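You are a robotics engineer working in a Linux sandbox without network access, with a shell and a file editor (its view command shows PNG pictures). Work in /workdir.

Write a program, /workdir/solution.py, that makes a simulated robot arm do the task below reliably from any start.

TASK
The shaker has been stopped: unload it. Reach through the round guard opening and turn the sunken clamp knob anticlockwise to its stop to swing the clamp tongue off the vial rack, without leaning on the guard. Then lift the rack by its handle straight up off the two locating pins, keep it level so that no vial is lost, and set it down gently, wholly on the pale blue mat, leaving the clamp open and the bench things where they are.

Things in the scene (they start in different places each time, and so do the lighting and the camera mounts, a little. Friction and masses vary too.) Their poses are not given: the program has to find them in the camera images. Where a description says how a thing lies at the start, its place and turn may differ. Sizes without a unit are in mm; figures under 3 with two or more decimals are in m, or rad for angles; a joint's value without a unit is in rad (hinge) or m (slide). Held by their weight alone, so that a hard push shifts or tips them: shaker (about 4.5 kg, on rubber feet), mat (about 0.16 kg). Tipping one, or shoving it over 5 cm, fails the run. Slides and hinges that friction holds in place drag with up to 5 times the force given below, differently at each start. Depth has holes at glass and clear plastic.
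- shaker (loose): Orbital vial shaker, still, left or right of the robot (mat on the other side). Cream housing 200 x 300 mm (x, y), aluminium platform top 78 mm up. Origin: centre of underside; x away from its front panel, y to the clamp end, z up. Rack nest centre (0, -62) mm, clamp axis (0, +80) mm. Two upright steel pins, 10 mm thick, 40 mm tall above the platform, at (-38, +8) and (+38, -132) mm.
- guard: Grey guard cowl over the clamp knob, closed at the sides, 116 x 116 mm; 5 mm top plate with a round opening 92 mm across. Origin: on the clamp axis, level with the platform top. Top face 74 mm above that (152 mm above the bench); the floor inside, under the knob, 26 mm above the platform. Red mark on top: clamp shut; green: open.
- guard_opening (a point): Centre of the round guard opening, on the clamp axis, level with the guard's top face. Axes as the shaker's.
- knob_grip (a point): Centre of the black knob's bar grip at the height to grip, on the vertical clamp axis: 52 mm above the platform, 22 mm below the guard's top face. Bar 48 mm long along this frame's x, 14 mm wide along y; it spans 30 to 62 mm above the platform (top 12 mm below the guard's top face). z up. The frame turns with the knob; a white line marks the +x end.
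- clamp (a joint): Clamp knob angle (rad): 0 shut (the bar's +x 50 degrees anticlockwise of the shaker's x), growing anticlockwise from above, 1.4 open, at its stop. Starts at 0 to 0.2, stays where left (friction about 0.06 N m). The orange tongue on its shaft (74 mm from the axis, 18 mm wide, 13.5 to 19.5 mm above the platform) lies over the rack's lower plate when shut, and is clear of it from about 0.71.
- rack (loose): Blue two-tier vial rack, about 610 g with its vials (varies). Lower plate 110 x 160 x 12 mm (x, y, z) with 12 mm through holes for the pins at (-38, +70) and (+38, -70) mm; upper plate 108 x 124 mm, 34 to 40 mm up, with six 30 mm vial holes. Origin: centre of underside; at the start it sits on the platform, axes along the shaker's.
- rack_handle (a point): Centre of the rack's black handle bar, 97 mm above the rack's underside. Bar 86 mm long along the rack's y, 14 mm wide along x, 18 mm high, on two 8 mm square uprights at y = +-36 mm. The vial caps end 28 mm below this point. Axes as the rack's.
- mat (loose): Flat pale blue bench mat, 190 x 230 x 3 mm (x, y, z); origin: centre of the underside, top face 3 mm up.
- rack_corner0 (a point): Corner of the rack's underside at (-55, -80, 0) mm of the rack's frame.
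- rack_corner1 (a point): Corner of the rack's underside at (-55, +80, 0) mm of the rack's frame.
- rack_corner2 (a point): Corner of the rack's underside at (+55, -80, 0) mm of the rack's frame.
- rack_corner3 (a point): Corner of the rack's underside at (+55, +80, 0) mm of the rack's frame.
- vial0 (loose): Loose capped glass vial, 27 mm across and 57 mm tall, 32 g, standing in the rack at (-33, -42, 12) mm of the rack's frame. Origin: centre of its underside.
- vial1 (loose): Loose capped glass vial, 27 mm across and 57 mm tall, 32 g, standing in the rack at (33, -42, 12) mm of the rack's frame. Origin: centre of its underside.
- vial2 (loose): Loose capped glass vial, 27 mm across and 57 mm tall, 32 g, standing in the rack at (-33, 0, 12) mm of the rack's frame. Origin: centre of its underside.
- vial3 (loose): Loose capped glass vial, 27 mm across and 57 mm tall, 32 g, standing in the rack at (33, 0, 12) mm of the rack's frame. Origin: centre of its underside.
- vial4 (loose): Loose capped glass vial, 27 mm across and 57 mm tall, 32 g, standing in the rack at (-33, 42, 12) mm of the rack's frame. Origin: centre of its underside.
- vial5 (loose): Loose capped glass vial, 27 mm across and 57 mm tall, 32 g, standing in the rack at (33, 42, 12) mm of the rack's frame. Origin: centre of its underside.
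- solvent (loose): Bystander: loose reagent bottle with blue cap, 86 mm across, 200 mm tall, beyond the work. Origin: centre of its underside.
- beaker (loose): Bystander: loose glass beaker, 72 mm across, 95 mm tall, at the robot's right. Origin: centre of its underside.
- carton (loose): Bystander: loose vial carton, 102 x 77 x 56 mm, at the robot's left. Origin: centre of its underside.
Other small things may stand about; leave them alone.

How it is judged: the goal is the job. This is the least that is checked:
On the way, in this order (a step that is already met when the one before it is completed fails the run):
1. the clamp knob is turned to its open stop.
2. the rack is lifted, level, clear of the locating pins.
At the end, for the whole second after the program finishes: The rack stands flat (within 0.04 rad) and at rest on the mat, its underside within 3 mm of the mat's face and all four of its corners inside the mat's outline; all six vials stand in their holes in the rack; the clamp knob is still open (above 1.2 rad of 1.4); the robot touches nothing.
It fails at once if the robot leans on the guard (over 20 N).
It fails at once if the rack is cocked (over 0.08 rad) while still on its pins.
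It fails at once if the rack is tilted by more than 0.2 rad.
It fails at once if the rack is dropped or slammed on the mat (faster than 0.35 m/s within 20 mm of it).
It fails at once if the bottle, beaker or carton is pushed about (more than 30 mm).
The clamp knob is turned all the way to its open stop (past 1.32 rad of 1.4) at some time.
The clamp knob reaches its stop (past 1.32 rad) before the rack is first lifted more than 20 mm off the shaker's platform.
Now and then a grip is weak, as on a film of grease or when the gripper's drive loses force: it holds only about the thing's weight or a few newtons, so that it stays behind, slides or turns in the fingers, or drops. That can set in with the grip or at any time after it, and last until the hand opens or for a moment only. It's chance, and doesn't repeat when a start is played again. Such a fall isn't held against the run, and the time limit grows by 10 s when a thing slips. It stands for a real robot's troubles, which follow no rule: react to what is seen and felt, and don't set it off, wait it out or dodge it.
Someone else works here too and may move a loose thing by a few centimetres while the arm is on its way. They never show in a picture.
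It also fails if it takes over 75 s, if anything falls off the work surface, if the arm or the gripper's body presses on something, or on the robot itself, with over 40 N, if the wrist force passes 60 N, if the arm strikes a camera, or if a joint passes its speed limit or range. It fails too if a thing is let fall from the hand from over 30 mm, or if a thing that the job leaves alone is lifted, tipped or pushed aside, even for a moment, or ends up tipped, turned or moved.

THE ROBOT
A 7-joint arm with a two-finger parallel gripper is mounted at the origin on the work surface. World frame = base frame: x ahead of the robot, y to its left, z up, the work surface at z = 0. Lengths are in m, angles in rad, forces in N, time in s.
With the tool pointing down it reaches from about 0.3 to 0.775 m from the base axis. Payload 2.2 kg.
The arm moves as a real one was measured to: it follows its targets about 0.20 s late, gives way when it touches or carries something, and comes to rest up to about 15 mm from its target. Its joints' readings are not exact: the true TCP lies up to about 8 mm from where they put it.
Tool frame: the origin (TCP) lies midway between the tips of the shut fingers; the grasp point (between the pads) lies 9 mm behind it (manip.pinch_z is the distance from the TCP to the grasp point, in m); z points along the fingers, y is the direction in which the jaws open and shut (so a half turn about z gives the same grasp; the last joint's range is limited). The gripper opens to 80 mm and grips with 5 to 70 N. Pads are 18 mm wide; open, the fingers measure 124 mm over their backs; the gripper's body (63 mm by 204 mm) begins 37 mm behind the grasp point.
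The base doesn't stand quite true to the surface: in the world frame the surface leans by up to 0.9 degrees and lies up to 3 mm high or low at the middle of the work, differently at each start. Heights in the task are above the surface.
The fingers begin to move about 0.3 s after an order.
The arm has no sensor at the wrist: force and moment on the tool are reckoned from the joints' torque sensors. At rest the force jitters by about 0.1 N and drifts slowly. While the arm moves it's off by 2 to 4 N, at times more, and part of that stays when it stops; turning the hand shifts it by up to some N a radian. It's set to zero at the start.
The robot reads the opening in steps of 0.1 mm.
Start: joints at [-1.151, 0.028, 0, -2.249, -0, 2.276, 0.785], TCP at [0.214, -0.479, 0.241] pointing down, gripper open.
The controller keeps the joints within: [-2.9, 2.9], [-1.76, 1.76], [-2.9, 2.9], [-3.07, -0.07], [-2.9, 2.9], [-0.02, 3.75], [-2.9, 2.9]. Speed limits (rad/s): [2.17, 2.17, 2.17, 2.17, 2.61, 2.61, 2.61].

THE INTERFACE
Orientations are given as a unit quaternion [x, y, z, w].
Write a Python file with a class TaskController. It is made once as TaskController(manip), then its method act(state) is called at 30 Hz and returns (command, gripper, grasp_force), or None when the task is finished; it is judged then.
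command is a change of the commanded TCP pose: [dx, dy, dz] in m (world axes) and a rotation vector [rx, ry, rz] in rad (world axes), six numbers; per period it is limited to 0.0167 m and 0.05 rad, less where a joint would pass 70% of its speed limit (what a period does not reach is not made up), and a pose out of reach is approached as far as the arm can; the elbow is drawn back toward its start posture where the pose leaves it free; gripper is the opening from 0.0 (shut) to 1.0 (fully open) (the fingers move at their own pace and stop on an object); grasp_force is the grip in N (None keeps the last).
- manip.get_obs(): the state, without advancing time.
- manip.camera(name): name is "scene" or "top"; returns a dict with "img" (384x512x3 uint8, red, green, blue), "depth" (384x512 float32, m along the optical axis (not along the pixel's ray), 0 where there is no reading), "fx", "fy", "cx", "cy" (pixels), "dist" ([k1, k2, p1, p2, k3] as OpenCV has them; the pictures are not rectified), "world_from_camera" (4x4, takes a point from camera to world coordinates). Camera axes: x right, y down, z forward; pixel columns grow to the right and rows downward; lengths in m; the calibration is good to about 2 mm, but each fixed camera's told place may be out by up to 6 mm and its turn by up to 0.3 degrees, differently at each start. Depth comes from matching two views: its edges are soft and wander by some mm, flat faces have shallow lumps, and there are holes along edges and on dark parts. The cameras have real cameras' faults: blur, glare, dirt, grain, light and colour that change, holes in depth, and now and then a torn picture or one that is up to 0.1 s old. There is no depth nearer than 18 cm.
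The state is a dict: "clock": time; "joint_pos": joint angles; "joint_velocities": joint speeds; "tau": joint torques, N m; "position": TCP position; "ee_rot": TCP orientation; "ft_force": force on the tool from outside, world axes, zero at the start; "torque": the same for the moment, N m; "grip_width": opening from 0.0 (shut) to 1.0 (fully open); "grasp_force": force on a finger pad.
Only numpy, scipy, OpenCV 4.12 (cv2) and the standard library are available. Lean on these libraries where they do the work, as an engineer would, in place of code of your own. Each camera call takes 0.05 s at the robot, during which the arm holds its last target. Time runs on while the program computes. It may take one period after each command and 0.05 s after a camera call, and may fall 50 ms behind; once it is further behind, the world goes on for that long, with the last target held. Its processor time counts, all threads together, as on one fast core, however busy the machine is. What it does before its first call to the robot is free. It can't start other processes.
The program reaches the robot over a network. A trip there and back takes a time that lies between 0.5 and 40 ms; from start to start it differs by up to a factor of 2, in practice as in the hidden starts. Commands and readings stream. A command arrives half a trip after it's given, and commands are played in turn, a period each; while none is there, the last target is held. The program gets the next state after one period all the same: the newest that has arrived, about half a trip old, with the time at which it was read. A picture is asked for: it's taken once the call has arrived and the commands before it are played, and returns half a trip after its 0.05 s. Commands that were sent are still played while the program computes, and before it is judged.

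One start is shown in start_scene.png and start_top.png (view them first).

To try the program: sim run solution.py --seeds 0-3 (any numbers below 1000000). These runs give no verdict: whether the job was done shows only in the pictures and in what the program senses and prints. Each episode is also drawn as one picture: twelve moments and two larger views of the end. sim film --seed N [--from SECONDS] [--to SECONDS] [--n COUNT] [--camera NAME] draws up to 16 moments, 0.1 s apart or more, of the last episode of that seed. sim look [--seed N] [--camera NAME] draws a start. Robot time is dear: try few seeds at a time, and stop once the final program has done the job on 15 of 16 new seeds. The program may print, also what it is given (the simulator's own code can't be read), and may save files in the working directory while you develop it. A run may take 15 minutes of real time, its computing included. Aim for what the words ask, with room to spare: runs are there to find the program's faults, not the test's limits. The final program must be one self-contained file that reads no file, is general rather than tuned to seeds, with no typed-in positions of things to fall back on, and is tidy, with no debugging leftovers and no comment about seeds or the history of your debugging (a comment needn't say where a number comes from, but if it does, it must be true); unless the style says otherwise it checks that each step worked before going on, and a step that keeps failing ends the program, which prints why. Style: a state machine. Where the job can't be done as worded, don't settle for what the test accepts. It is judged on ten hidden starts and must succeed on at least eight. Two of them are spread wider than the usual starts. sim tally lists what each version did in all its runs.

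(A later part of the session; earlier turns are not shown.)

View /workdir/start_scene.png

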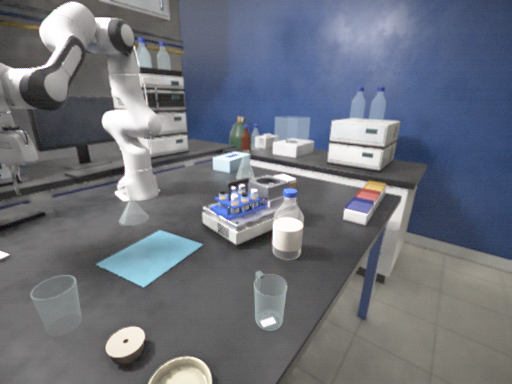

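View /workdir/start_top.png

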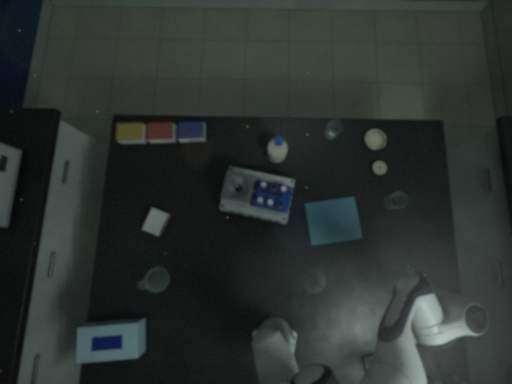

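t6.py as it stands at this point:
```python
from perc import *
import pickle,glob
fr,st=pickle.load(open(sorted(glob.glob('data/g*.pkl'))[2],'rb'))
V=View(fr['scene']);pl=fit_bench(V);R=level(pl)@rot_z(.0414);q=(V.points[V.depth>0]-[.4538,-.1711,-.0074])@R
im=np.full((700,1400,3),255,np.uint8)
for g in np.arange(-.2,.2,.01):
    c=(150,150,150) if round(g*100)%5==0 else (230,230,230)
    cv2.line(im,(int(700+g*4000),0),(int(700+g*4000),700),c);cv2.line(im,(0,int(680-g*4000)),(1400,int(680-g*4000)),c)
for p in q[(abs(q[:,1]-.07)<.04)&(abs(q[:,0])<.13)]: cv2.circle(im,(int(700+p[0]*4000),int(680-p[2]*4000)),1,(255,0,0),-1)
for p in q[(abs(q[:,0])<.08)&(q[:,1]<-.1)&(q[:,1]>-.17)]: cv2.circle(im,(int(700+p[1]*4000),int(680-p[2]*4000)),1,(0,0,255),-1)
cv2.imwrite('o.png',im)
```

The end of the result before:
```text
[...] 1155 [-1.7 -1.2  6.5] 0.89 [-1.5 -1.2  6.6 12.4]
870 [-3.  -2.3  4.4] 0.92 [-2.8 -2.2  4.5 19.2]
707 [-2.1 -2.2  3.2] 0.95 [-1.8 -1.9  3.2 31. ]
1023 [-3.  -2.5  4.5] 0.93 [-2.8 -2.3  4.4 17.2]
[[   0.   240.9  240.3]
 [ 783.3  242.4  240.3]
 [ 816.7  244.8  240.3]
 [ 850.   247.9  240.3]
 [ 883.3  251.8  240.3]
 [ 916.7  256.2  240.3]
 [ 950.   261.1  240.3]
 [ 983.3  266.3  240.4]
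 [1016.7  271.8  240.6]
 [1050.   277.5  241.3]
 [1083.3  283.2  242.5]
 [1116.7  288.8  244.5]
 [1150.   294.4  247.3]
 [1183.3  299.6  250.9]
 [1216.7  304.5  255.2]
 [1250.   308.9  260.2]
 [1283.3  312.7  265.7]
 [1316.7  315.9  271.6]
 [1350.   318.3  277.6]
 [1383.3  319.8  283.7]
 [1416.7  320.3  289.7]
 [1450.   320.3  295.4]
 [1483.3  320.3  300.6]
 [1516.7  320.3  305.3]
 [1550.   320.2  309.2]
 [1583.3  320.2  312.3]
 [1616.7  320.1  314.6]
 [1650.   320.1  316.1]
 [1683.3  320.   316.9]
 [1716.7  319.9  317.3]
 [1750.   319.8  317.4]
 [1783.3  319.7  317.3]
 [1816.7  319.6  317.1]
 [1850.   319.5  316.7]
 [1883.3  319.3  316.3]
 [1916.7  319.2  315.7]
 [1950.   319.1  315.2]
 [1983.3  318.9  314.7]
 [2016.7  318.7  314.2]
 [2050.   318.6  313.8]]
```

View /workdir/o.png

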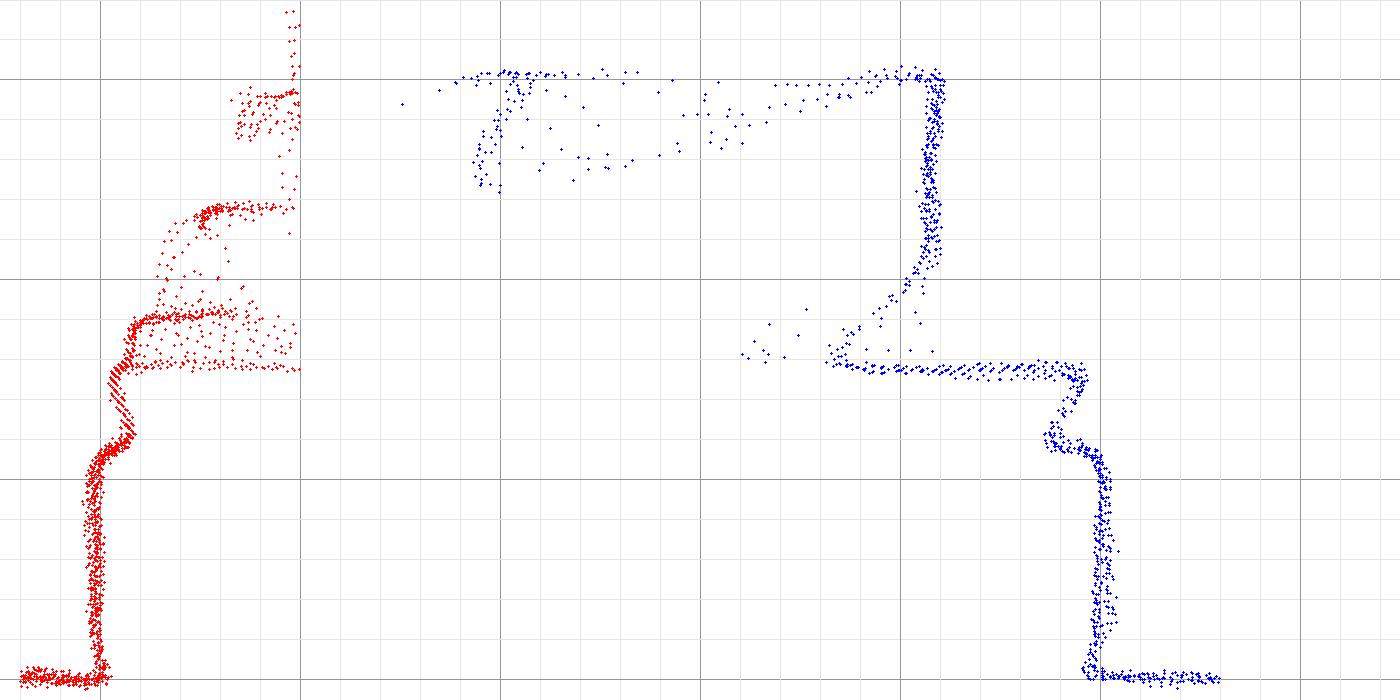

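```bash
cd /workdir; cat > solution.py <<'E'
"""Unload the vial shaker: open the clamp, lift the rack off its pins and set it on the mat.

Things are found by fitting models of their shapes to the two depth cameras (the mat by
its colour). Places are kept in the world frame as the scene camera tells it. Before each
grasp the hand is measured in the same picture as the thing it is to grasp, which takes
out the errors of the camera's mount and of the joint readings. Units: m, rad, N, s.
"""
from collections import Counter, deque
from enum import Enum, auto
from functools import partial
from typing import NamedTuple

import cv2
import numpy as np
from scipy.optimize import least_squares, minimize
from scipy.spatial.transform import Rotation

cv2.setNumThreads(1)

PERIOD = 1 / 30
TIME_LIMIT = 75.0
UP = np.array([0.0, 0.0, 1.0])

# The shaker, in its own frame.
PLATFORM_TOP = 0.078
GUARD_TOP = 0.152
PIN_HEIGHT = 0.040
GUARD_OPENING = np.array([0.0, 0.080, GUARD_TOP])
NEST = np.array([0.0, -0.062, PLATFORM_TOP])
KNOB_SHUT_YAW = np.radians(50)
KNOB_STOP = 1.4
BAR_WIDTH = 0.014  # both the knob's bar and the rack's handle

# The rack and the mat, in their own frames.
HANDLE = np.array([0.0, 0.0, 0.097])
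RACK_CORNERS = np.array([[x, y, 0.0] for x in (-0.055, 0.055) for y in (-0.080, 0.080)])
VIAL_PLACES = [(x, y) for x in (-0.033, 0.033) for y in (-0.042, 0.0, 0.042)]
MAT_HALF = np.array([0.095, 0.115])
MAT_TOP = 0.003

# The gripper and how it is used.
FULL_OPENING = 0.080
HAND_HALF = np.array([0.104, 0.032])  # along and across the jaws' travel
KNOB_OPENING = 0.032  # about as much room to the knob as to the guard's rim
KNOB_DEPTH = 0.028  # fingertips below the guard's top face
KNOB_FORCE = 60.0
HANDLE_OPENING = 0.044
HANDLE_DEPTH = 0.011  # fingertips below the handle's centre
HANDLE_FORCE = 70.0
HOVER = 0.040  # fingertips above a thing while it is sighted
TRAVEL_HEIGHT = 0.31
CARRY_MARGIN = 0.022
MAT_HOVER = 0.025
TOUCH_FORCE = 6.0
MAX_TRIES = 4


# ---------------------------------------------------------------------------- geometry

def rot_z(angle):
    return Rotation.from_rotvec(angle * UP).as_matrix()


def wrap_half_turn(angle):
    return (angle + np.pi / 2) % np.pi - np.pi / 2


def tilt_towards(axis):
    """Rotation vector that takes the world's z to the unit vector `axis`."""
    return Rotation.align_vectors([axis], [UP])[0].as_rotvec()


class Pose(NamedTuple):
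    R: np.ndarray
    p: np.ndarray

    def at(self, local):
        return np.asarray(local) @ self.R.T + self.p

    def local(self, points):
        return (points - self.p) @ self.R

    @property
    def up(self):
        return self.R[:, 2]

    @property
    def yaw(self):
        return np.arctan2(self.R[1, 0] - self.R[0, 1], self.R[0, 0] + self.R[1, 1])

    def placed(self, local, yaw=0.0):
        return Pose(self.R @ rot_z(yaw), self.at(local))


# ------------------------------------------------------------------------ shape models
# A model takes a ray origin o (3,) and directions d (3, n) in the thing's own frame
# and gives the ray parameter of each first hit, inf for a miss.

def slab_span(o, d, axis, low, high):
    a, b = np.float32(low - o[axis]) / d[axis], np.float32(high - o[axis]) / d[axis]
    return np.minimum(a, b), np.maximum(a, b)


def box_spans(o, d, x, y, z):
    return [slab_span(o, d, axis, *limits) for axis, limits in enumerate((x, y, z))]


def circle_span(o, d, x, y, radius):
    ox, oy = np.float32(o[0] - x), np.float32(o[1] - y)
    a, b = d[0] ** 2 + d[1] ** 2, ox * d[0] + oy * d[1]
    root = np.sqrt(np.maximum(b * b - a * (ox * ox + oy * oy - radius ** 2), 0))
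    return (-b - root) / a, (-b + root) / a


def first_hit(spans):
    near = np.maximum.reduce([span[0] for span in spans])
    far = np.minimum.reduce([span[1] for span in spans])
    return np.where(near < far, near, np.float32(np.inf))


def box(o, d, half_x, half_y, z, y=0.0):
    return first_hit(box_spans(o, d, (-half_x, half_x), (y - half_y, y + half_y), z))


def cast(model, pose, o, d):
    return model(pose.local(o), pose.R.T.astype(np.float32) @ d)


def rack_model(o, d):
    hits = [box(o, d, 0.055, 0.080, (0.0, 0.012)),
            box(o, d, 0.054, 0.062, (0.034, 0.040)),
            box(o, d, 0.007, 0.043, (0.088, 0.106))]
    hits += [box(o, d, 0.004, 0.004, (0.040, 0.088), y) for y in (-0.036, 0.036)]
    upright = slab_span(o, d, 2, 0.012, 0.069)
    hits += [first_hit([circle_span(o, d, x, y, 0.0135), upright]) for x, y in VIAL_PLACES]
    return np.minimum.reduce(hits)


def knob_model(o, d):
    return box(o, d, 0.024, 0.007, (-0.044, -0.012))


def shaker_model(o, d, knob=0.1, loaded=False):
    axis_y = GUARD_OPENING[1]
    to_top = np.float32(GUARD_TOP - o[2]) / d[2]
    through = np.hypot(o[0] + to_top * d[0], o[1] + to_top * d[1] - axis_y) < 0.046
    walls = box_spans(o, d, (-0.054, 0.054), (axis_y - 0.054, axis_y + 0.054), (0.104, GUARD_TOP))
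    inside = np.minimum.reduce([span[1] for span in walls])
    bar = cast(knob_model, Pose(rot_z(KNOB_SHUT_YAW + knob), GUARD_OPENING), o, d)
    guard = box(o, d, 0.058, 0.058, (0.100, GUARD_TOP), axis_y)
    hits = [box(o, d, 0.100, 0.150, (0.0, 0.057)),
            box(o, d, 0.096, 0.146, (0.072, PLATFORM_TOP)),
            box(o, d, 0.085, 0.135, (0.057, 0.072)),
            np.where(through, np.minimum(inside, bar), guard)]
    if loaded:
        hits.append(rack_model(o - NEST, d))
    return np.minimum.reduce(hits)


def hand_distance(points):
    """Signed distance to the wrist, the gripper's body and the sloping ledge above it.

    Points are in the tool frame. The sizes were measured from depth pictures of the hand.
    """
    x, y, z = points.T
    wrist = np.maximum(np.hypot(x, y) - 0.045, z + 0.12)
    body = np.maximum.reduce([abs(x) - 0.0185, abs(y) - 0.1025 - 0.087 * (z + 0.05),
                              z + 0.046, -0.12 - z])
    ledge = np.maximum.reduce([0.94 * (-0.150 + 0.37 * (y - 0.065) - z),
                               abs(x) - 0.035, y - 0.088, -y, z + 0.12])
    return np.minimum.reduce([wrist, body, ledge])


# -------------------------------------------------------------------------- perception

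class View:
    """Several frames of one camera, merged to one colour and one depth picture."""

    def __init__(self, frames, mount=None):
        frame = frames[0]
        self.K = np.array([[frame["fx"], 0, frame["cx"]], [0, frame["fy"], frame["cy"]], [0, 0, 1.0]])
        self.dist = np.asarray(frame["dist"], float)
        told = np.asarray(frame["world_from_camera"])
        self.pose = mount or Pose(told[:3, :3], told[:3, 3])
        self.colour = np.mean([f["img"] for f in frames], 0, dtype=np.float32)

        depths = np.sort([f["depth"] for f in frames], 0)
        readings = (depths > 0).sum(0)
        median = np.take_along_axis(depths, (len(frames) - 1 - readings // 2).clip(0)[None], 0)
        median = np.where(median > 0, median, depths[-1])
        agree = (depths > 0) & (abs(depths - median) < 0.03)
        self.depth = ((depths * agree).sum(0) / agree.sum(0).clip(1)).astype(np.float32)
        self.valid = self.depth > 0
        v, u = np.indices(self.depth.shape)
        self.points = self.pose.p + self.rays(u, v) * self.depth[..., None]

    def rays(self, u, v):
        """World directions of pixels, scaled so that the ray parameter is the depth."""
        pixels = np.stack([u, v], -1).reshape(-1, 1, 2).astype(np.float32)
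        xy = cv2.undistortPoints(pixels, self.K, self.dist).reshape(*u.shape, 2)
        return (xy @ self.pose.R[:, :2].T + self.pose.R[:, 2]).astype(np.float32)

    def project(self, points):
        local = self.pose.local(points.reshape(-1, 3))
        local = local / local[:, 2:]
        r2 = (local[:, :2] ** 2).sum(1, keepdims=True)
        xy = local[:, :2] * (1 + self.dist[0] * r2 + self.dist[1] * r2 ** 2 + self.dist[4] * r2 ** 3)
        return (xy * self.K.diagonal()[:2] + self.K[:2, 2]).reshape(*points.shape[:-1], 2)


class Window:
    """The part of a view around one thing, in which models are drawn and compared."""

    def __init__(self, view, pose, half_size, height, bench, scenery=()):
        corners = [[x * half_size[0], y * half_size[1], z] for x in (-1, 1) for y in (-1, 1)
                   for z in (0, height)]
        pixels = view.project(pose.at(corners))
        limit = np.array(view.depth.shape[::-1])
        u0, v0 = (pixels.min(0) - 8).astype(int).clip(0, limit - 4)
        u1, v1 = (pixels.max(0) + 8).astype(int).clip([u0 + 4, v0 + 4], limit)
        self.view = view
        self.depth = view.depth[v0:v1, u0:u1]
        self.rays = view.rays(*np.meshgrid(np.arange(u0, u1), np.arange(v0, v1)))
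        v, u = np.mgrid[2 * v0:2 * v1, 2 * u0:2 * u1] / 2 - 0.25
        self.fine_shape = u.shape
        self.fine_rays = np.ascontiguousarray(view.rays(u, v).reshape(-1, 3).T)
        to_bench = (bench.p - view.pose.p) @ bench.up / np.minimum(bench.up @ self.fine_rays, -1e-3)
        others = [cast(model, place, view.pose.p, self.fine_rays) for model, place in scenery]
        self.background = np.minimum.reduce([to_bench] + others).astype(np.float32)

    def shrink(self, fine):
        return cv2.resize(fine.reshape(self.fine_shape), self.depth.shape[::-1], interpolation=cv2.INTER_AREA)

    def draw(self, model, pose):
        """The depth the camera should report, and the share of each pixel the thing covers."""
        hits = cast(model, pose, self.view.pose.p, self.fine_rays)
        cover = self.shrink((hits < self.background).astype(np.float32))
        depth = self.shrink(np.minimum(hits, self.background).astype(np.float32))
        return cv2.bilateralFilter(depth, 5, 0.08, 1.0), cover

    def compare(self, model, pose):
        """Depth errors, in standard deviations, and their derivatives by a twist of the pose."""
        drawn, cover = self.draw(model, pose)
        kernel = np.ones((3, 3), np.uint8)
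        use = (cv2.dilate(cover, kernel) > 0) & (self.depth > 0)
        slope_v, slope_u = (g[use] for g in np.gradient(drawn))
        sigma = np.hypot(0.004, 0.35 * np.hypot(slope_u, slope_v))  # edges wander
        z, rays, camera = cv2.erode(drawn, kernel)[use], self.rays[use], self.view.pose
        xy = rays @ camera.R[:, :2]
        gu, gv = slope_u * self.view.K[0, 0] / z, slope_v * self.view.K[1, 1] / z
        by_shift = np.stack([-gu, -gv, 1 + gu * xy[:, 0] + gv * xy[:, 1]], 1) @ camera.R.T
        by_turn = np.cross(camera.p + rays * z[:, None] - pose.p, by_shift)
        return (self.depth - drawn)[use] / sigma, np.c_[by_shift, by_turn] / sigma[:, None]


def fit_model(windows, model, pose, may_tilt=False):
    """Robust Gauss-Newton fit of a model's pose; also gives the share of pixels that agree."""
    freedoms = np.eye(6) if may_tilt else np.c_[np.eye(6)[:, :3], np.r_[0, 0, 0, pose.up]]
    for scale in (6, 4, 3, 2, 2, 1.5, 1.5, 1.5, 1.5, 1.5):
        error, jacobian = (np.concatenate(part) for part in zip(*(w.compare(model, pose) for w in windows)))
        if len(error) < 200:
            return pose, 0.0
        weight = 1 / (1 + (error / scale) ** 2)
        twist = freedoms @ np.linalg.lstsq(jacobian @ freedoms * weight[:, None], error * weight, rcond=None)[0]
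        pose = Pose(Rotation.from_rotvec(twist[3:]).as_matrix() @ pose.R, pose.p + twist[:3])
    unhidden = error > -12
    return pose, float((abs(error) < 2.5).sum() / max(unhidden.sum(), 0.3 * len(error)))


class Grid:
    """A square grid of cells on the bench, for searching with turned templates."""

    def __init__(self, bench, centre, reach, cell):
        self.bench, self.cell = bench, cell
        self.size = int(2 * reach / cell) + 1
        self.corner = bench.local(centre)[:2] - reach

    def centres(self):
        return self.corner + self.cell * np.moveaxis(np.indices((self.size, self.size)), 0, -1)

    def heights(self, views):
        """The greatest height seen in each cell, leaving out the arm; nan where unseen."""
        points = self.bench.local(np.concatenate([view.points[view.valid] for view in views]))
        cells = np.rint((points[:, :2] - self.corner) / self.cell).astype(int)
        keep = ((cells >= 0) & (cells < self.size)).all(1) & (points[:, 2] > -0.03) & (points[:, 2] < 0.25)
        heights = np.full((self.size, self.size), np.nan)
        np.fmax.at(heights, tuple(cells[keep].T), points[keep, 2])
        return heights

    def template(self, inside, radius):
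        """+1 on a shape, given as a test of x and y, and -1 on a border around it."""
        n = int(radius / self.cell)
        shape = inside(*(self.cell * np.mgrid[-n:n + 1, -n:n + 1])).astype(np.uint8)
        border = 2 * int(0.024 / self.cell) + 1
        signs = 2 * shape.astype(np.float32) - cv2.dilate(shape, np.ones((border, border), np.uint8))
        return signs / abs(signs).sum()

    def search(self, layers, yaws):
        """Best (score, xy, yaw) for pairs of an evidence map in -1..1 and a template."""
        best = (-np.inf, None, None)
        for yaw in yaws:
            score = 0
            for evidence, template in layers:
                middle = (len(template) - 1) / 2
                turn = cv2.getRotationMatrix2D((middle, middle), np.degrees(yaw), 1)
                turned = cv2.warpAffine(template, turn, template.shape)
                score += cv2.filter2D(evidence.astype(np.float32), -1, turned, borderType=cv2.BORDER_CONSTANT)
            cell = np.unravel_index(score.argmax(), score.shape)
            if score[cell] / len(layers) > best[0]:
                best = (score[cell] / len(layers), self.corner + self.cell * np.array(cell), yaw)
        return best


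def above(heights, level):
    return np.nan_to_num(np.sign(heights - level))


def rectangle(half_x, half_y):
    return lambda x, y: (abs(x) < half_x) & (abs(y) < half_y)


def guard_top(x, y):
    y = y - GUARD_OPENING[1]
    return rectangle(0.058, 0.058)(x, y) & (np.hypot(x, y) > 0.046)


def find_bench(view):
    """The bench's frame: z along its normal, origin on it under the robot's base."""
    points = view.points[::3, ::3][view.valid[::3, ::3]]
    points = points[(points[:, 0] > 0.2) & (np.hypot(points[:, 0], points[:, 1]) < 0.85)]
    basis, plane = np.c_[points[:, :2], np.ones(len(points))], np.zeros(3)
    for band in (0.03, 0.015, 0.008, 0.008):
        near = abs(points[:, 2] - basis @ plane) < band
        plane = np.linalg.lstsq(basis[near], points[near, 2], rcond=None)[0]
    normal = np.r_[-plane[:2], 1]
    return Pose(Rotation.from_rotvec(tilt_towards(normal / np.linalg.norm(normal))).as_matrix(), plane[2] * UP)


def search_shaker(views, bench, near=None):
    """A rough pose of the shaker: anywhere in reach, or close to the pose `near`."""
    if near is None:
        grid, yaws = Grid(bench, np.array([0.5, 0, 0]), 0.65, 0.007), np.radians(np.arange(-180, 180, 6))
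    else:
        grid, yaws = Grid(bench, near.p, 0.27, 0.006), near.yaw + np.radians(np.arange(-24, 25, 3))
    heights = grid.heights(views)
    _, xy, yaw = grid.search([(above(heights, 0.045), grid.template(rectangle(0.098, 0.148), 0.22)),
                              (above(heights, 0.128), grid.template(guard_top, 0.19))], yaws)
    return bench.placed([*xy, 0], yaw)


def fit_shaker(views, bench, guesses, knob, loaded):
    """The shaker's pose from the first guess that leads to a good fit, or None."""
    for guess in guesses:
        windows = [Window(view, guess, (0.11, 0.16), 0.19, bench) for view in views]
        pose, agreement = fit_model(windows, partial(shaker_model, knob=knob, loaded=loaded), guess)
        if agreement > 0.75 and abs(bench.local(pose.p)[2]) < 0.012:
            return pose
    return None


def read_knob(top, bench, shaker):
    """The knob's angle as the top camera sees it, or None if the opening is hidden."""
    opening = shaker.placed(GUARD_OPENING - 0.04 * UP)
    window = Window(top, opening, (0.03, 0.03), 0.04, bench)
    at_bar = opening.local(top.pose.p + window.rays * top.pose.local(opening.at(0.025 * UP))[2])
    use = (np.hypot(at_bar[..., 0], at_bar[..., 1]) < 0.034) & (window.depth > 0)
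    angles = np.arange(0, KNOB_STOP + 0.01, 0.05)
    errors = [(window.draw(partial(shaker_model, knob=angle), shaker)[0] - window.depth)[use] for angle in angles]
    if use.sum() < 100 or np.mean(abs(errors[0]) > 0.06) > 0.1:
        return None
    return angles[np.argmin([np.var(error.clip(-0.04, 0.04)) for error in errors])]


def find_rack(views, bench, shaker, near):
    """The pose, tilt included, of a rack standing anywhere close to the pose `near`, or None."""
    grid = Grid(bench, near.p, 0.24, 0.005)
    heights = grid.heights(views[:1])
    plate, handle = grid.template(rectangle(0.054, 0.062), 0.12), grid.template(rectangle(0.007, 0.043), 0.08)
    best, best_agreement = None, 0.7
    for base in (0.0, PLATFORM_TOP, PLATFORM_TOP + PIN_HEIGHT / 2):
        _, xy, yaw = grid.search([(above(heights, base + 0.026), plate), (above(heights, base + 0.085), handle)],
                                 near.yaw + np.radians(np.arange(-90, 90, 6)))
        guess = bench.placed([*xy, base], yaw)
        windows = [Window(view, guess, (0.07, 0.09), 0.12, bench, [(shaker_model, shaker)]) for view in views]
        pose, agreement = fit_model(windows, rack_model, guess, may_tilt=True)
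        if agreement > best_agreement:
            best, best_agreement = pose, agreement
    return best


def count_vials(top, rack):
    """How many of the rack's holes have a cap standing above them."""
    points = rack.local(top.points[top.valid])
    caps = points[(points[:, 2] > 0.055) & (points[:, 2] < 0.082), :2]
    return sum((np.hypot(*(caps - place).T) < 0.012).sum() >= 3 for place in VIAL_PLACES)


def find_mat(views, bench, near=None):
    """The pose of the mat's top face, from its colour where the bench is in view, or None."""
    centre, reach = (np.array([0.5, 0, 0]), 0.6) if near is None else (near.p, 0.26)
    grid = Grid(bench, centre, reach, 0.005)
    xy = grid.centres()
    places = bench.at(np.dstack([xy, np.full(xy.shape[:2], MAT_TOP)]))
    evidence = np.zeros(xy.shape[:2])
    for view in views:
        pixels = view.project(places).astype(np.float32)
        red, green, blue = np.moveaxis(cv2.remap(view.colour, pixels, None, cv2.INTER_LINEAR), -1, 0)
        low = view.valid & (abs(bench.local(view.points)[..., 2]) < 0.016)
        seen = cv2.remap(low.astype(np.float32), pixels, None, cv2.INTER_LINEAR) > 0.9
        if seen.sum() < 500:
            continue
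        cyan = (np.minimum(green, blue) - red) / (green + 30)
        plain, vivid = np.percentile(cyan[seen], [30, 99])
        contrast = max(vivid - plain, 0.06)
        evidence += seen * np.tanh((cyan - plain - 0.4 * contrast) / (0.2 * contrast)) / len(views)

    score, start, yaw = grid.search([(evidence, grid.template(rectangle(*MAT_HALF), 0.19))],
                                    np.radians(np.arange(-90, 90, 6)))
    close = np.hypot(*np.moveaxis(xy - start, -1, 0)) < 0.19
    xy, evidence = xy[close], evidence[close]

    def inside(guess):
        outside = (abs((xy - guess[:2]) @ rot_z(guess[2])[:2, :2]) - MAT_HALF).max(1)
        return -np.tanh(outside / 0.004)

    first = np.r_[start, yaw]
    fit = minimize(lambda guess: -evidence @ inside(guess), first, method="Nelder-Mead",
                   options={"initial_simplex": np.vstack([first, first + np.diag([0.005, 0.005, 0.05])]),
                            "xatol": 3e-4, "fatol": 0.1})
    on_mat = evidence[inside(fit.x) > 0.5]
    if score < 0.15 or on_mat.sum() < 0.6 * abs(on_mat).sum():
        return None
    return bench.placed([*fit.x[:2], MAT_TOP], fit.x[2])


def find_hand_offset(scene, tool):
    """Where the scene camera sees the hand, less where the joints put it; None if unseen."""
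    points = tool.local(scene.points[scene.valid])
    x, y, z = points.T
    points = points[(abs(x) < 0.065) & (abs(y) < 0.125) & ((abs(z + 0.072) < 0.018) | (abs(z + 0.162) < 0.034))]
    if len(points) < 200:
        return None
    offset = np.zeros(3)
    for scale in (0.006, 0.002):
        fit = least_squares(lambda o: np.r_[hand_distance(points - o @ tool.R), 0.2 * o], offset,
                            loss="cauchy", f_scale=scale, x_scale=0.001)
        offset = fit.x
    return offset if np.mean(abs(fit.fun) < 0.004) > 0.6 and np.linalg.norm(offset) < 0.03 else None


def find_tall_things(top, bench, shaker, hand):
    """Points of the bystanders that stand high enough to meet the carried rack or the hand."""
    heights = bench.local(top.points)[..., 2]
    tall = (top.valid & (heights > 0.11) & (heights < 0.24)).astype(np.uint8)
    points = top.points[cv2.morphologyEx(tall, cv2.MORPH_OPEN, np.ones((3, 3), np.uint8)) > 0]
    x, y, _ = shaker.local(points).T
    return points[~rectangle(0.10, 0.17)(x, y) & (np.hypot(*(points - hand)[:, :2].T) > 0.06)]


def mat_margin(mat, rack):
    """The least distance from a corner of the rack to the mat's outline; negative outside."""
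    return (MAT_HALF - abs(mat.local(rack.at(RACK_CORNERS))[:, :2])).min()


def choose_spot(mat, yaw, tall):
    """A pose for the rack, turned about like `yaw`, with room to the mat's edges and for the hand."""
    square = yaw + wrap_half_turn(mat.yaw - yaw) - mat.yaw
    tall = tall[np.hypot(*(tall - mat.p)[:, :2].T) < 0.25]

    def room(spot):
        gaps = (abs(spot.local(tall)[:, :2]) - HAND_HALF).clip(0)
        hand_room = np.hypot(*gaps.T).min(initial=1.0) - 0.025  # a bottle's glass is wider than its cap
        margin = mat_margin(mat, spot)
        return min(margin, hand_room) + 0.1 * margin if margin > 0.012 else -1.0

    shifts = np.linspace(-0.025, 0.025, 11)
    return max((mat.placed([x, y, 0], square + turn) for x in shifts for y in shifts[1:-1:2].tolist() + [0]
                for turn in (0, -0.12, 0.12)), key=room)


# ------------------------------------------------------------------------------ motion

class Arm:
    """Leads the tool along a reference and trims away the error that joint friction leaves.

    The reference is (x, y, z, tilt about x, tilt about y, yaw) of the downward tool.
    Motions are generators that advance by one period at each step.
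    """

    LAG = 7  # periods by which the arm follows
    UNIT = np.array([0.001] * 3 + [0.004] * 3)  # comparable errors of place and turn
    STEP_LIMIT = (0.016, 0.048)
    STIFF = np.ones(6)
    LIMP = np.zeros(6)
    DOWN = Rotation.from_rotvec([np.pi, 0, 0])

    def __init__(self, state):
        self.state = state
        self.sent_p, self.sent_R = np.array(state["position"]), Rotation.from_quat(state["ee_rot"])
        self.ref = np.r_[self.sent_p, 0, 0, Pose((self.sent_R * self.DOWN).as_matrix(), self.sent_p).yaw]
        self.past = deque([self.ref.copy()], maxlen=self.LAG)
        self.wrenches = deque(maxlen=4)
        self.trim, self.trimmed = np.zeros(6), self.STIFF
        self.opening, self.grip_force = FULL_OPENING, 20.0

    def sense(self, state):
        self.state = state
        self.wrenches.append(np.r_[state["ft_force"], state["torque"]])

    @property
    def wrench(self):
        return np.mean(self.wrenches, 0)

    @property
    def width(self):
        return self.state["grip_width"] * FULL_OPENING

    @property
    def tool(self):
        return Pose(Rotation.from_quat(self.state["ee_rot"]).as_matrix(), np.array(self.state["position"]))

    @property
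    def actual(self):
        """The measured pose, in the form of the reference."""
        return self.ref - self.error(self.ref)

    def orientation(self, ref):
        return Rotation.from_rotvec([ref[3], ref[4], 0]) * Rotation.from_rotvec(ref[5] * UP) * self.DOWN

    def error(self, ref):
        turn = self.orientation(ref) * Rotation.from_quat(self.state["ee_rot"]).inv()
        return np.r_[ref[:3] - self.state["position"], turn.as_rotvec()]

    def command(self):
        self.past.append(self.ref.copy())
        error = self.error(self.past[0]) / self.UNIT
        rate = 2.5 * error.clip(-4, 4) + 2.0 * np.tanh(error)
        self.trim = (self.trim + PERIOD * self.trimmed * rate * self.UNIT).clip(-25 * self.UNIT, 25 * self.UNIT)
        target_R = Rotation.from_rotvec(self.trim[3:]) * self.orientation(self.ref)
        shift, turn = (step * min(1, limit / max(np.linalg.norm(step), 1e-9)) for step, limit in zip(
            (self.ref[:3] + self.trim[:3] - self.sent_p, (target_R * self.sent_R.inv()).as_rotvec()),
            self.STEP_LIMIT))
        self.sent_p, self.sent_R = self.sent_p + shift, Rotation.from_rotvec(turn) * self.sent_R
        return np.r_[shift, turn], self.opening / FULL_OPENING, self.grip_force

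    def adopt(self):
        """Make the measured pose the reference, without changing what is commanded."""
        actual = self.actual
        self.trim += self.ref - actual
        self.ref = actual
        self.past.clear()

    def wait(self, seconds):
        for _ in range(round(seconds / PERIOD)):
            yield

    def glide(self, goal, speed, turn_speed=1.0, about_base=False):
        """A smooth move with the given peak speeds: straight, or in an arc about the base."""
        start, goal = self.ref.copy(), np.array(goal, float)
        distance = np.linalg.norm((goal - start)[:3])
        seconds = max(1.57 * distance / speed, 1.57 * np.linalg.norm((goal - start)[3:]) / turn_speed,
                      np.sqrt(4.9 * distance / 0.8), 0.2)
        if about_base:
            start, goal = (np.r_[np.hypot(*p[:2]), np.arctan2(p[1], p[0]), p[2:]] for p in (start, goal))
        for share in np.linspace(0, 1, int(seconds / PERIOD) + 2)[1:]:
            self.ref = start + (goal - start) * (1 - np.cos(np.pi * share)) / 2
            if about_base:
                self.ref[:2] = self.ref[0] * np.cos(self.ref[1]), self.ref[0] * np.sin(self.ref[1])
            yield

    def shifted(self, shift):
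        return self.ref + np.r_[shift, 0, 0, 0]

    def settle(self, tolerance, timeout):
        """Wait until the tool has stayed within `tolerance` of its reference for a moment."""
        calm = 0
        for _ in self.wait(timeout):
            error = self.error(self.ref)
            good = np.hypot(*error[:2]) < tolerance and abs(error[2]) < 2 * tolerance and abs(error[3:]).max() < 0.015
            calm = calm + 1 if good else 0
            if calm >= 6:
                return
            yield

    def halt(self):
        """Let the arm come to rest, and keep it still so that it can be photographed."""
        yield from self.wait(0.25)
        self.trimmed = self.LIMP
        for _ in self.wait(1.0):
            yield
            if np.abs(self.state["joint_velocities"])[[1, 3, 5]].max() < 0.008:
                break
        self.trimmed = self.STIFF

    def set_fingers(self, opening, force):
        """Order an opening and wait until the fingers have reached it or stopped."""
        self.opening, self.grip_force = opening, force
        widths = deque(maxlen=6)
        for tick, _ in enumerate(self.wait(2.5)):
            yield
            widths.append(self.width)
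            if abs(self.width - opening) < 0.001 or (tick * PERIOD > 0.6 and np.ptp(widths) < 0.00025):
                return

    @property
    def holds_bar(self):
        return abs(self.width - BAR_WIDTH) < 0.003


def until(motion, condition):
    """Run a motion, breaking it off when the condition is met; gives whether it was."""
    for _ in motion:
        yield
        if condition():
            return True
    return False


def downward(place, up, yaw):
    """The arm reference that points the tool against the direction `up`."""
    return np.r_[place, tilt_towards(up)[:2], yaw]


def reachable_yaw(yaw, place):
    """Of the yaws a half turn apart, the one that keeps the last joint well inside its range."""
    middle = np.arctan2(place[1], place[0]) + 1.3
    return middle + wrap_half_turn(yaw - middle)


# ----------------------------------------------------------------------- state machine

class State(Enum):
    SURVEY = auto()
    SIGHT_KNOB = auto()
    GRIP_KNOB = auto()
    TURN_KNOB = auto()
    SIGHT_RACK = auto()
    GRIP_RACK = auto()
    LIFT_RACK = auto()
    CARRY_RACK = auto()
    SET_DOWN = auto()
    INSPECT = auto()
    DONE = auto()


class GiveUp(Exception):
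    """The job can't be finished; the message says why."""


class TaskController:
    """Each state is a generator method of the same name that returns the next state."""

    def __init__(self, manip):
        self.manip = manip
        self.arm = None
        self.state = State.SURVEY
        self.failures = Counter()
        self.machine = self.run()

        self.top_mount = None  # the top camera's pose, brought into line with the scene camera
        self.hand_offset = np.zeros(3)
        self.bench = self.shaker = self.rack = self.mat = None
        self.tall = np.empty((0, 3))
        self.knob = 0.1
        self.clamp_open = False
        self.seated = True  # the rack is down on its pins
        self.grasp = None  # the arm's pose when it gripped the rack

    def act(self, state):
        self.arm = self.arm or Arm(state)
        self.arm.sense(state)
        try:
            next(self.machine)
        except StopIteration:
            return None
        return self.arm.command()

    def run(self):
        try:
            while self.state is not State.DONE:
                self.state = yield from getattr(self, self.state.name.lower())()
            self.report("done: the rack stands on the mat and the clamp is open")
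        except GiveUp as reason:
            self.report(f"giving up: {reason}")

    def report(self, message):
        print(f"[{self.arm.state['clock']:5.1f} s] {self.state.name}: {message}")

    def retry(self, reason, next_state):
        """Note that the present step failed, and give up if it keeps failing."""
        self.failures[self.state] += 1
        if self.failures[self.state] >= MAX_TRIES:
            raise GiveUp(f"{reason} (failure {MAX_TRIES} of this step)")
        self.report(f"{reason}; trying again")
        return next_state

    # Looking

    def look(self, frames):
        """The (top, scene) views."""
        shots = [(self.manip.camera("top"), self.manip.camera("scene")) for _ in range(frames)]
        return [View(series, mount) for series, mount in zip(zip(*shots), (self.top_mount, None))]

    def track_shaker(self, views):
        """Update the shaker's pose, and the rack's with it while seated; False if it is not found."""
        def guesses():
            yield self.shaker
            yield search_shaker(views, self.bench, self.shaker)

        shaker = fit_shaker(views, self.bench, guesses(), self.knob, self.seated)
        if shaker is None:
            return False
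        self.shaker = shaker
        if self.seated:
            self.rack = shaker.placed(NEST)
        return True

    def track_surroundings(self, views):
        """Update the mat's pose and the tall bystanders; False if the mat is not found."""
        tall = find_tall_things(views[0], self.bench, self.shaker, self.arm.tool.p)
        self.tall = np.vstack([self.tall, tall])
        mat = find_mat(views, self.bench, self.mat)
        self.mat = mat or self.mat
        return mat is not None

    # Moving

    def reference(self, place, up, yaw):
        """The arm reference that brings the fingertips to a place seen by the cameras."""
        return downward(place - self.hand_offset, up, yaw)

    def travel(self, goal):
        """Go to a reference, over the top of everything if it is far."""
        arm = self.arm
        arm.trimmed = arm.STIFF
        if np.hypot(*(goal - arm.ref)[:2]) > 0.17:
            yield from arm.glide(arm.shifted((TRAVEL_HEIGHT - arm.ref[2]) * UP), 0.3)
            yield from arm.glide(np.r_[goal[:2], TRAVEL_HEIGHT, goal[3:]], 0.5, 1.3, about_base=True)
        elif goal[2] > arm.ref[2] + 0.01:
            yield from arm.glide(arm.shifted((goal[2] - arm.ref[2]) * UP), 0.2)
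        yield from arm.glide(goal, 0.25)

    def hover_and_sight(self, hover):
        """Bring the hand to the reference `hover()`, measured anew from there; gives a fault or None."""
        arm = self.arm
        for _ in range(MAX_TRIES):
            yield from self.travel(hover())
            yield from arm.halt()
            views = self.look(4)
            offset = find_hand_offset(views[1], arm.tool)
            if offset is None:
                return "the hand can't be made out"
            self.hand_offset, before = offset, self.shaker
            if not self.track_shaker(views):
                return "the shaker can't be made out"
            if np.linalg.norm(self.shaker.at(GUARD_OPENING) - before.at(GUARD_OPENING)) < 0.008:
                if self.clamp_open:
                    self.track_surroundings(views)
                yield from arm.glide(hover(), 0.05)
                yield from arm.settle(0.0015, 1.5)
                return None
            self.report("the shaker has been moved; following it")
        return "the shaker does not stay put"

    def reach_down(self, goal, up):
        """Lower the open fingers to a reference; if they meet anything, back off and give False."""
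        arm = self.arm
        start, tare = arm.ref.copy(), arm.wrench

        def touched():
            force = (arm.wrench - tare)[:3]
            return force @ up > TOUCH_FORCE or np.linalg.norm(force) > 1.5 * TOUCH_FORCE

        if (yield from until(arm.glide(goal, 0.05), touched)) or (yield from until(arm.settle(0.0012, 1.2), touched)):
            arm.ref[2] = arm.actual[2]
            yield from arm.glide(start, 0.1)
            return False
        return True

    def let_go(self, opening, rise):
        """Open the fingers and draw them straight up."""
        arm = self.arm
        arm.trimmed = arm.LIMP
        yield from arm.set_fingers(opening, 20.0)
        if arm.width < opening - 0.006:
            raise GiveUp("the fingers don't open")
        arm.trimmed = arm.STIFF
        yield from arm.glide(arm.shifted(rise * self.bench.up), 0.12)

    def knob_reference(self, height, angle):
        opening = self.shaker.at(GUARD_OPENING + height * UP)
        halfway = reachable_yaw(self.shaker.yaw + KNOB_SHUT_YAW + KNOB_STOP / 2, opening)
        return self.reference(opening, self.shaker.up, halfway + angle - KNOB_STOP / 2)

    def handle_reference(self, rack, height, yaw=None):
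        place = rack.at(HANDLE + height * UP)
        across = rack.yaw + np.pi / 2
        yaw = reachable_yaw(across, place) if yaw is None else yaw + wrap_half_turn(across - yaw)
        return self.reference(place, rack.up, yaw)

    def spot_reference(self, height):
        """The reference that holds the gripped rack at a height over its place on the mat."""
        spot = choose_spot(self.mat, self.arm.ref[5] - np.pi / 2, self.tall)
        return self.handle_reference(spot, height - HANDLE_DEPTH, self.arm.ref[5])

    def rack_lost(self):
        """Clear the hand after the rack has slipped from it, to go and look for the rack."""
        arm = self.arm
        self.rack = self.bench.placed(self.bench.local(arm.tool.p) * [1, 1, 0], arm.ref[5] - np.pi / 2)
        self.seated = False
        arm.ref = arm.actual
        yield from self.let_go(HANDLE_OPENING, HOVER)
        return self.retry("the rack slipped out of the fingers", State.INSPECT)

    # States

    def survey(self):
        """Find everything, and bring the two cameras into agreement on the shaker and the bench."""
        yield
        top, scene = self.look(4)
        top_bench, self.bench = find_bench(top), find_bench(scene)
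        in_top = fit_shaker([top], top_bench, [search_shaker([top], top_bench)], self.knob, True)
        if in_top is None:
            return self.retry("no shaker in the top view", State.SURVEY)
        guess = self.bench.placed(top_bench.local(in_top.p), in_top.yaw)
        self.shaker = fit_shaker([scene], self.bench, [guess], self.knob, True)
        if self.shaker is None:
            return self.retry("no shaker in the scene view", State.SURVEY)
        self.rack = self.shaker.placed(NEST)
        if not self.track_surroundings([top, scene]):
            return self.retry("no mat in view", State.SURVEY)
        turn = self.bench.R @ top_bench.R.T
        pivot = GUARD_OPENING * [0, 0.5, 0.7]
        self.top_mount = Pose(turn @ top.pose.R, self.shaker.at(pivot) + turn @ (top.pose.p - in_top.at(pivot)))
        return State.SIGHT_KNOB

    def sight_knob(self):
        """Line the fingers up over the guard's opening."""
        self.arm.opening = KNOB_OPENING
        fault = yield from self.hover_and_sight(lambda: self.knob_reference(HOVER, self.knob))
        return self.retry(fault, State.INSPECT) if fault else State.GRIP_KNOB

    def grip_knob(self):
        """Reach through the opening and close on the knob's bar, letting the bar centre the hand."""
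        arm = self.arm
        if not (yield from self.reach_down(self.knob_reference(-KNOB_DEPTH, self.knob), self.shaker.up)):
            return self.retry("the fingers touched something on the way in", State.INSPECT)
        arm.trimmed = arm.LIMP
        yield from arm.set_fingers(0.0, KNOB_FORCE)
        if not arm.holds_bar:
            width = arm.width
            yield from self.let_go(KNOB_OPENING, KNOB_DEPTH + HOVER)
            return self.retry(f"the fingers closed to {1000 * width:.1f} mm, not on the bar", State.INSPECT)
        return State.TURN_KNOB

    def turn_knob(self):
        """Turn briskly to just short of the stop, then slowly until the stop is felt."""
        arm = self.arm
        stop = self.knob_reference(-KNOB_DEPTH, KNOB_STOP)[5]
        tare = arm.wrench

        def in_trouble():
            change = arm.wrench - tare
            return arm.width > BAR_WIDTH + 0.004 or change[5] < -1.8 or np.linalg.norm(change[:3]) > 22

        at_stop = False
        if not (yield from until(arm.glide(np.r_[arm.ref[:5], max(stop - 0.12, arm.ref[5])], 0.1, 0.9), in_trouble)):
            yield from arm.wait(0.2)
            running, yaws = arm.wrench[5], deque(maxlen=8)
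            while not at_stop and not in_trouble() and arm.ref[5] < stop + 0.35:
                arm.ref[5] += 0.2 * PERIOD
                yield
                yaws.append(arm.actual[5])
                stalled = len(yaws) == yaws.maxlen and yaws[-1] - yaws[0] < 0.018
                at_stop = stalled and running - arm.wrench[5] > 0.4
        short = stop - arm.actual[5]
        self.clamp_open = at_stop and abs(short) < 0.09 and arm.holds_bar
        self.knob = np.clip(KNOB_STOP - short, 0, KNOB_STOP)

        yield from arm.glide(np.r_[arm.ref[:5], arm.actual[5] - arm.trim[5]], 0.1)
        arm.adopt()
        yield from self.let_go(KNOB_OPENING - 0.004, KNOB_DEPTH + HOVER)
        if not self.clamp_open:
            return self.retry(f"no stop felt ({short:.2f} rad short of it)", State.INSPECT)
        return State.SIGHT_RACK if self.seated else State.INSPECT

    def sight_rack(self):
        """Line the fingers up over the rack's handle."""
        self.arm.opening = HANDLE_OPENING
        fault = yield from self.hover_and_sight(lambda: self.handle_reference(self.rack, HOVER))
        return self.retry(fault, State.INSPECT) if fault else State.GRIP_RACK

    def grip_rack(self):
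        """Close on the middle of the handle, letting the handle centre the hand."""
        arm = self.arm
        if not (yield from self.reach_down(self.handle_reference(self.rack, -HANDLE_DEPTH), self.rack.up)):
            return self.retry("the fingers touched something on the way down", State.INSPECT)
        arm.trimmed = arm.LIMP
        yield from arm.set_fingers(0.0, HANDLE_FORCE)
        width, force = arm.width, arm.state["grasp_force"]
        if not arm.holds_bar or force < HANDLE_FORCE / 3:
            yield from self.let_go(HANDLE_OPENING, HANDLE_DEPTH + HOVER)
            return self.retry(f"poor grip ({1000 * width:.1f} mm, {force:.0f} N)", State.INSPECT)
        arm.adopt()
        self.grasp = arm.ref.copy()
        return State.LIFT_RACK

    def lift_rack(self):
        """Lift straight up off the pins, and on until the rack clears all that is in its way."""
        arm, up = self.arm, self.bench.up
        arm.trimmed = arm.STIFF
        tare = arm.wrench

        def snagged():
            return (arm.wrench - tare)[:3] @ up < -20

        def interrupted():
            return snagged() or not arm.holds_bar

        rise = self.carry_height() - self.bench.local(self.rack.p)[2]
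        if (yield from until(arm.glide(downward(arm.ref[:3] + rise * up, up, arm.ref[5]), 0.08), interrupted)):
            if not arm.holds_bar:
                return (yield from self.rack_lost())
            yield from arm.glide(self.grasp, 0.05)
            yield from self.let_go(HANDLE_OPENING, HANDLE_DEPTH + HOVER)
            self.clamp_open = self.clamp_open and not self.seated
            return self.retry("the rack is caught", State.INSPECT)
        self.seated = False
        return State.CARRY_RACK

    def carry_height(self):
        """How high the rack's underside must be on the way to the mat."""
        if mat_margin(self.mat, self.rack) > -0.04 and self.bench.local(self.rack.p)[2] < 0.02:
            return MAT_HOVER
        way = np.linspace(self.rack.p, self.mat.p, 15)
        gaps = np.min([np.hypot(*(abs((self.tall - p) @ self.rack.R)[:, :2] - RACK_CORNERS[-1, :2]).clip(0).T)
                       for p in way], 0)
        return self.bench.local(self.tall[gaps < 0.03])[:, 2].max(initial=GUARD_TOP) + CARRY_MARGIN

    def carry_rack(self):
        """Carry the rack level to just above the mat, and make sure that the mat is still there."""
        arm = self.arm

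        def dropped():
            return not arm.holds_bar

        goal = self.spot_reference(MAT_HOVER)
        height = (arm.ref - goal)[:3] @ self.bench.up
        for leg, speed in ((goal + np.r_[height * self.bench.up, 0, 0, 0], 0.3), (goal, 0.18)):
            if (yield from until(arm.glide(leg, speed, 0.6), dropped)):
                return (yield from self.rack_lost())
        for _ in range(MAX_TRIES):
            yield from arm.wait(0.3)
            mat = find_mat(self.look(2), self.bench, self.mat)
            yield
            if dropped():
                return (yield from self.rack_lost())
            if mat is None:
                continue
            moved, self.mat = np.linalg.norm(mat.p - self.mat.p) > 0.012, mat
            yield from arm.glide(self.spot_reference(MAT_HOVER), 0.1, 0.5)
            if not moved:
                return State.SET_DOWN
            self.report("the mat has been moved; following it")
        self.report("the mat can't be made out under the rack; using its last known place")
        return State.SET_DOWN

    def set_down(self):
        """Lower slowly until the mat takes the rack's weight, then let go."""
        arm, up = self.arm, self.bench.up
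        yield from arm.wait(0.2)
        start, hanging = arm.ref.copy(), arm.wrench
        while (arm.wrench - hanging)[:3] @ up < TOUCH_FORCE:
            if not arm.holds_bar:
                return (yield from self.rack_lost())
            if (start - arm.ref)[:3] @ up > MAT_HOVER + 0.03:
                yield from arm.glide(start, 0.05)
                return self.retry("the mat was not felt under the rack", State.SET_DOWN)
            arm.ref[:3] -= 0.025 * PERIOD * up
            yield
        arm.trimmed = arm.LIMP
        yield from arm.wait(0.2)
        arm.adopt()
        self.rack = self.bench.placed(self.bench.local(arm.tool.p) * [1, 1, 0], arm.ref[5] - np.pi / 2)
        yield from self.let_go(HANDLE_OPENING, HANDLE_DEPTH + HOVER)
        return State.INSPECT

    def inspect(self):
        """Stand aside, look at everything and decide what is left to do."""
        arm = self.arm
        rack_bearing, shaker_bearing = (np.arctan2(p[1], p[0]) for p in (self.rack.p, self.shaker.p))
        side = np.sign(rack_bearing - shaker_bearing) if abs(rack_bearing - shaker_bearing) > 0.3 else np.sign(rack_bearing)
        bearing = rack_bearing + 0.55 * side
        aside = [0.45 * np.cos(bearing), 0.45 * np.sin(bearing), TRAVEL_HEIGHT]
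        yield from self.travel(downward(aside, UP, arm.ref[5] + bearing - np.arctan2(arm.ref[1], arm.ref[0])))
        yield from arm.wait(0.2)

        views = self.look(4)
        if not self.track_shaker(views):
            return self.retry("the shaker can't be made out", State.INSPECT)
        knob = read_knob(views[0], self.bench, self.shaker)
        if knob is not None and (not self.clamp_open or knob < KNOB_STOP - 0.3):
            self.knob, self.clamp_open = knob, False
        if not self.clamp_open:
            return State.SIGHT_KNOB

        rack = find_rack(views, self.bench, self.shaker, self.rack)
        if rack is None:
            return self.retry("no upright rack can be made out", State.INSPECT)
        if not self.track_surroundings(views):
            return self.retry("no mat in view", State.INSPECT)
        tilt = np.arccos(min(rack.up @ self.bench.up, 1))
        self.seated = np.linalg.norm(rack.p - self.shaker.at(NEST)) < 0.008 and tilt < 0.08
        if tilt < 0.08:
            rack = self.bench.placed(self.bench.local(rack.p), rack.yaw)
        self.rack = self.shaker.placed(NEST) if self.seated else rack

        if tilt < 0.08 and mat_margin(self.mat, rack) > 0.005 and abs(self.mat.local(rack.p)[2]) < 0.01:
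            vials = count_vials(views[0], rack)
            if vials < len(VIAL_PLACES):
                return self.retry(f"only {vials} vials are seen in the rack", State.INSPECT)
            return State.DONE
        return State.SIGHT_RACK
E
cat > t7.py <<'E'
from solution import *
import pickle,glob,time
np.set_printoptions(linewidth=200,precision=4,suppress=True)
T=time.process_time
for f in sorted(glob.glob('data/g*.pkl')):
    fr,st=pickle.load(open(f,'rb'))
    t0=T();top,scene=View(fr['top'][:4]),View(fr['scene'][:4]);tb,b=find_bench(top),find_bench(scene);t1=T()
    g=search_shaker([top],tb);t2=T();print('g',g.p,g.yaw)
    m=partial(shaker_model,loaded=True)
    for V,B in((top,tb),(scene,b)):
        for d in ([0,0,0],[.01,-.01,0],[-.015,.015,0],[.03,0,0]):
            gg=B.placed(tb.local(g.p)+d,g.yaw)
            p,a=fit_model([Window(V,gg,(.11,.16),.19,B)],m,gg);print(p.p,round(p.yaw,4),round(a,2))
        if V is top: s=fit_shaker([top],tb,[g],.1,True)
    t3=T();print('knob',read_knob(top,tb,s));t4=T()
    for vs in([top],[scene],[top,scene]):
        mat=find_mat(vs,b);print('mat',mat and (mat.p,mat.yaw))
    t5=T();r=find_rack([top],tb,s,s);print('rack',r and (s.local(r.p),r.up@s.R,r.yaw,count_vials(top,r)));t6=T()
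    tall=find_tall_things(top,tb,s,st['position']);sp=choose_spot(mat,0,tall);print(len(tall),mat.local(sp.p))
    print('times',np.diff([t0,t1,t2,t3,t4,t5,t6,T()]))
E
OMP_NUM_THREADS=1 python3 t7.py
```

```text
g [ 0.417  -0.293  -0.0013] 0.20943951023931953
[ 0.4201 -0.2891 -0.0012] 0.229 0.97
[ 0.4201 -0.2891 -0.0012] 0.2289 0.97
[ 0.4197 -0.2891 -0.0013] 0.2269 0.98
[ 0.4297 -0.287  -0.0009] 0.2268 0.63
[ 0.4231 -0.2996 -0.0012] 0.2238 0.96
[ 0.4231 -0.2996 -0.0012] 0.2239 0.96
[ 0.4231 -0.2994 -0.0012] 0.2238 0.96
[ 0.4232 -0.2995 -0.0013] 0.2231 0.96
knob 0.25
mat (array([0.5999, 0.3226, 0.0004]), np.float64(-1.4966041651088733))
mat (array([0.6061, 0.3029, 0.0003]), np.float64(-1.3859971942914626))
mat (array([0.603 , 0.309 , 0.0004]), np.float64(-1.4042249428928146))
rack (array([ 0.0009, -0.0634,  0.077 ]), array([-0.0161, -0.0238,  0.9996]), np.float64(0.23072224021212914), np.int64(6))
8912 [0. 0. 0.]
times [0.1217 0.2517 0.9943 0.0129 0.3656 0.2643 0.0101]
g [0.606  0.1199 0.0076] -0.20943951023931956
[0.6021 0.1203 0.0066] -0.2482 0.97
[0.6024 0.1203 0.0066] -0.2465 0.97
[0.6016 0.1207 0.0067] -0.2413 0.96
[0.6163 0.1179 0.0074] -0.2318 0.52
[0.5981 0.1167 0.0121] -0.2457 0.96
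[0.5982 0.1167 0.012 ] -0.2458 0.96
[0.5982 0.1167 0.0121] -0.2457 0.96
[0.6134 0.1147 0.0117] -0.1752 0.49
knob 0.15000000000000002
mat (array([ 0.5235, -0.2328,  0.0117]), np.float64(-1.5619735691224275))
mat (array([ 0.5197, -0.2499,  0.0115]), np.float64(0.13499851890322112))
mat (array([ 0.5211, -0.2485,  0.0115]), np.float64(0.13481340649608003))
rack (array([-0.0002, -0.0615,  0.078 ]), array([ 0.0078, -0.013 ,  0.9999]), np.float64(-0.24238767181255846), np.int64(6))
260 [ 0.005 -0.     0.   ]
times [0.0987 0.2498 0.6707 0.0124 0.3497 0.2494 0.0089]
g [ 0.4521 -0.174  -0.0041] 0.0
[ 0.4548 -0.1746 -0.0034] 0.0411 0.95
[ 0.4548 -0.1747 -0.0034] 0.0414 0.95
[ 0.4529 -0.1738 -0.0034] 0.0282 0.86
[ 0.4641 -0.1748 -0.0028] 0.0302 0.61
[ 0.4547 -0.1721 -0.0076] 0.0447 0.97
[ 0.4547 -0.1721 -0.0076] 0.0447 0.97
[ 0.4547 -0.1721 -0.0075] 0.0447 0.97
[ 0.4548 -0.1721 -0.0076] 0.0442 0.97
knob 0.0
mat (array([ 0.4023,  0.2379, -0.0035]), np.float64(1.5346235312429055))
mat (array([ 0.4022,  0.2486, -0.0035]), np.float64(1.3038759913153686))
mat (array([ 0.4022,  0.2428, -0.0035]), np.float64(1.2529876021528095))
rack (array([ 0.0007, -0.0648,  0.0767]), array([-0.0068,  0.0045,  1.    ]), np.float64(0.017836001275089667), np.int64(6))
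417 [-0.005 -0.     0.   ]
times [0.0915 0.2539 0.8568 0.0143 0.4186 0.2939 0.0119]
g [ 0.473   0.302  -0.0004] -0.20943951023931953
[0.473  0.3004 0.0008] -0.2057 0.95
[0.4731 0.3003 0.0008] -0.2063 0.95
[0.4718 0.301  0.0009] -0.2101 0.92
[0.4854 0.2981 0.0007] -0.1978 0.58
[0.4623 0.3033 0.0017] -0.2143 0.94
[0.4623 0.3033 0.0017] -0.2144 0.94
[0.4623 0.3033 0.0017] -0.2143 0.94
[0.4692 0.3023 0.0004] -0.1866 0.66
knob 0.1
mat (array([ 0.5971, -0.2015, -0.0022]), np.float64(1.3923590764719997))
mat (array([ 0.5855, -0.2025, -0.0023]), np.float64(-0.26684181395428347))
mat (array([ 0.5924, -0.2026, -0.0023]), np.float64(1.4168850670017745))
rack (array([-0.0007, -0.0637,  0.0772]), array([0.0178, 0.009 , 0.9998]), np.float64(-0.21290026566502604), np.int64(6))
197 [-0.005 -0.     0.   ]
times [0.0859 0.2792 0.5779 0.0119 0.4339 0.3173 0.0131]
```

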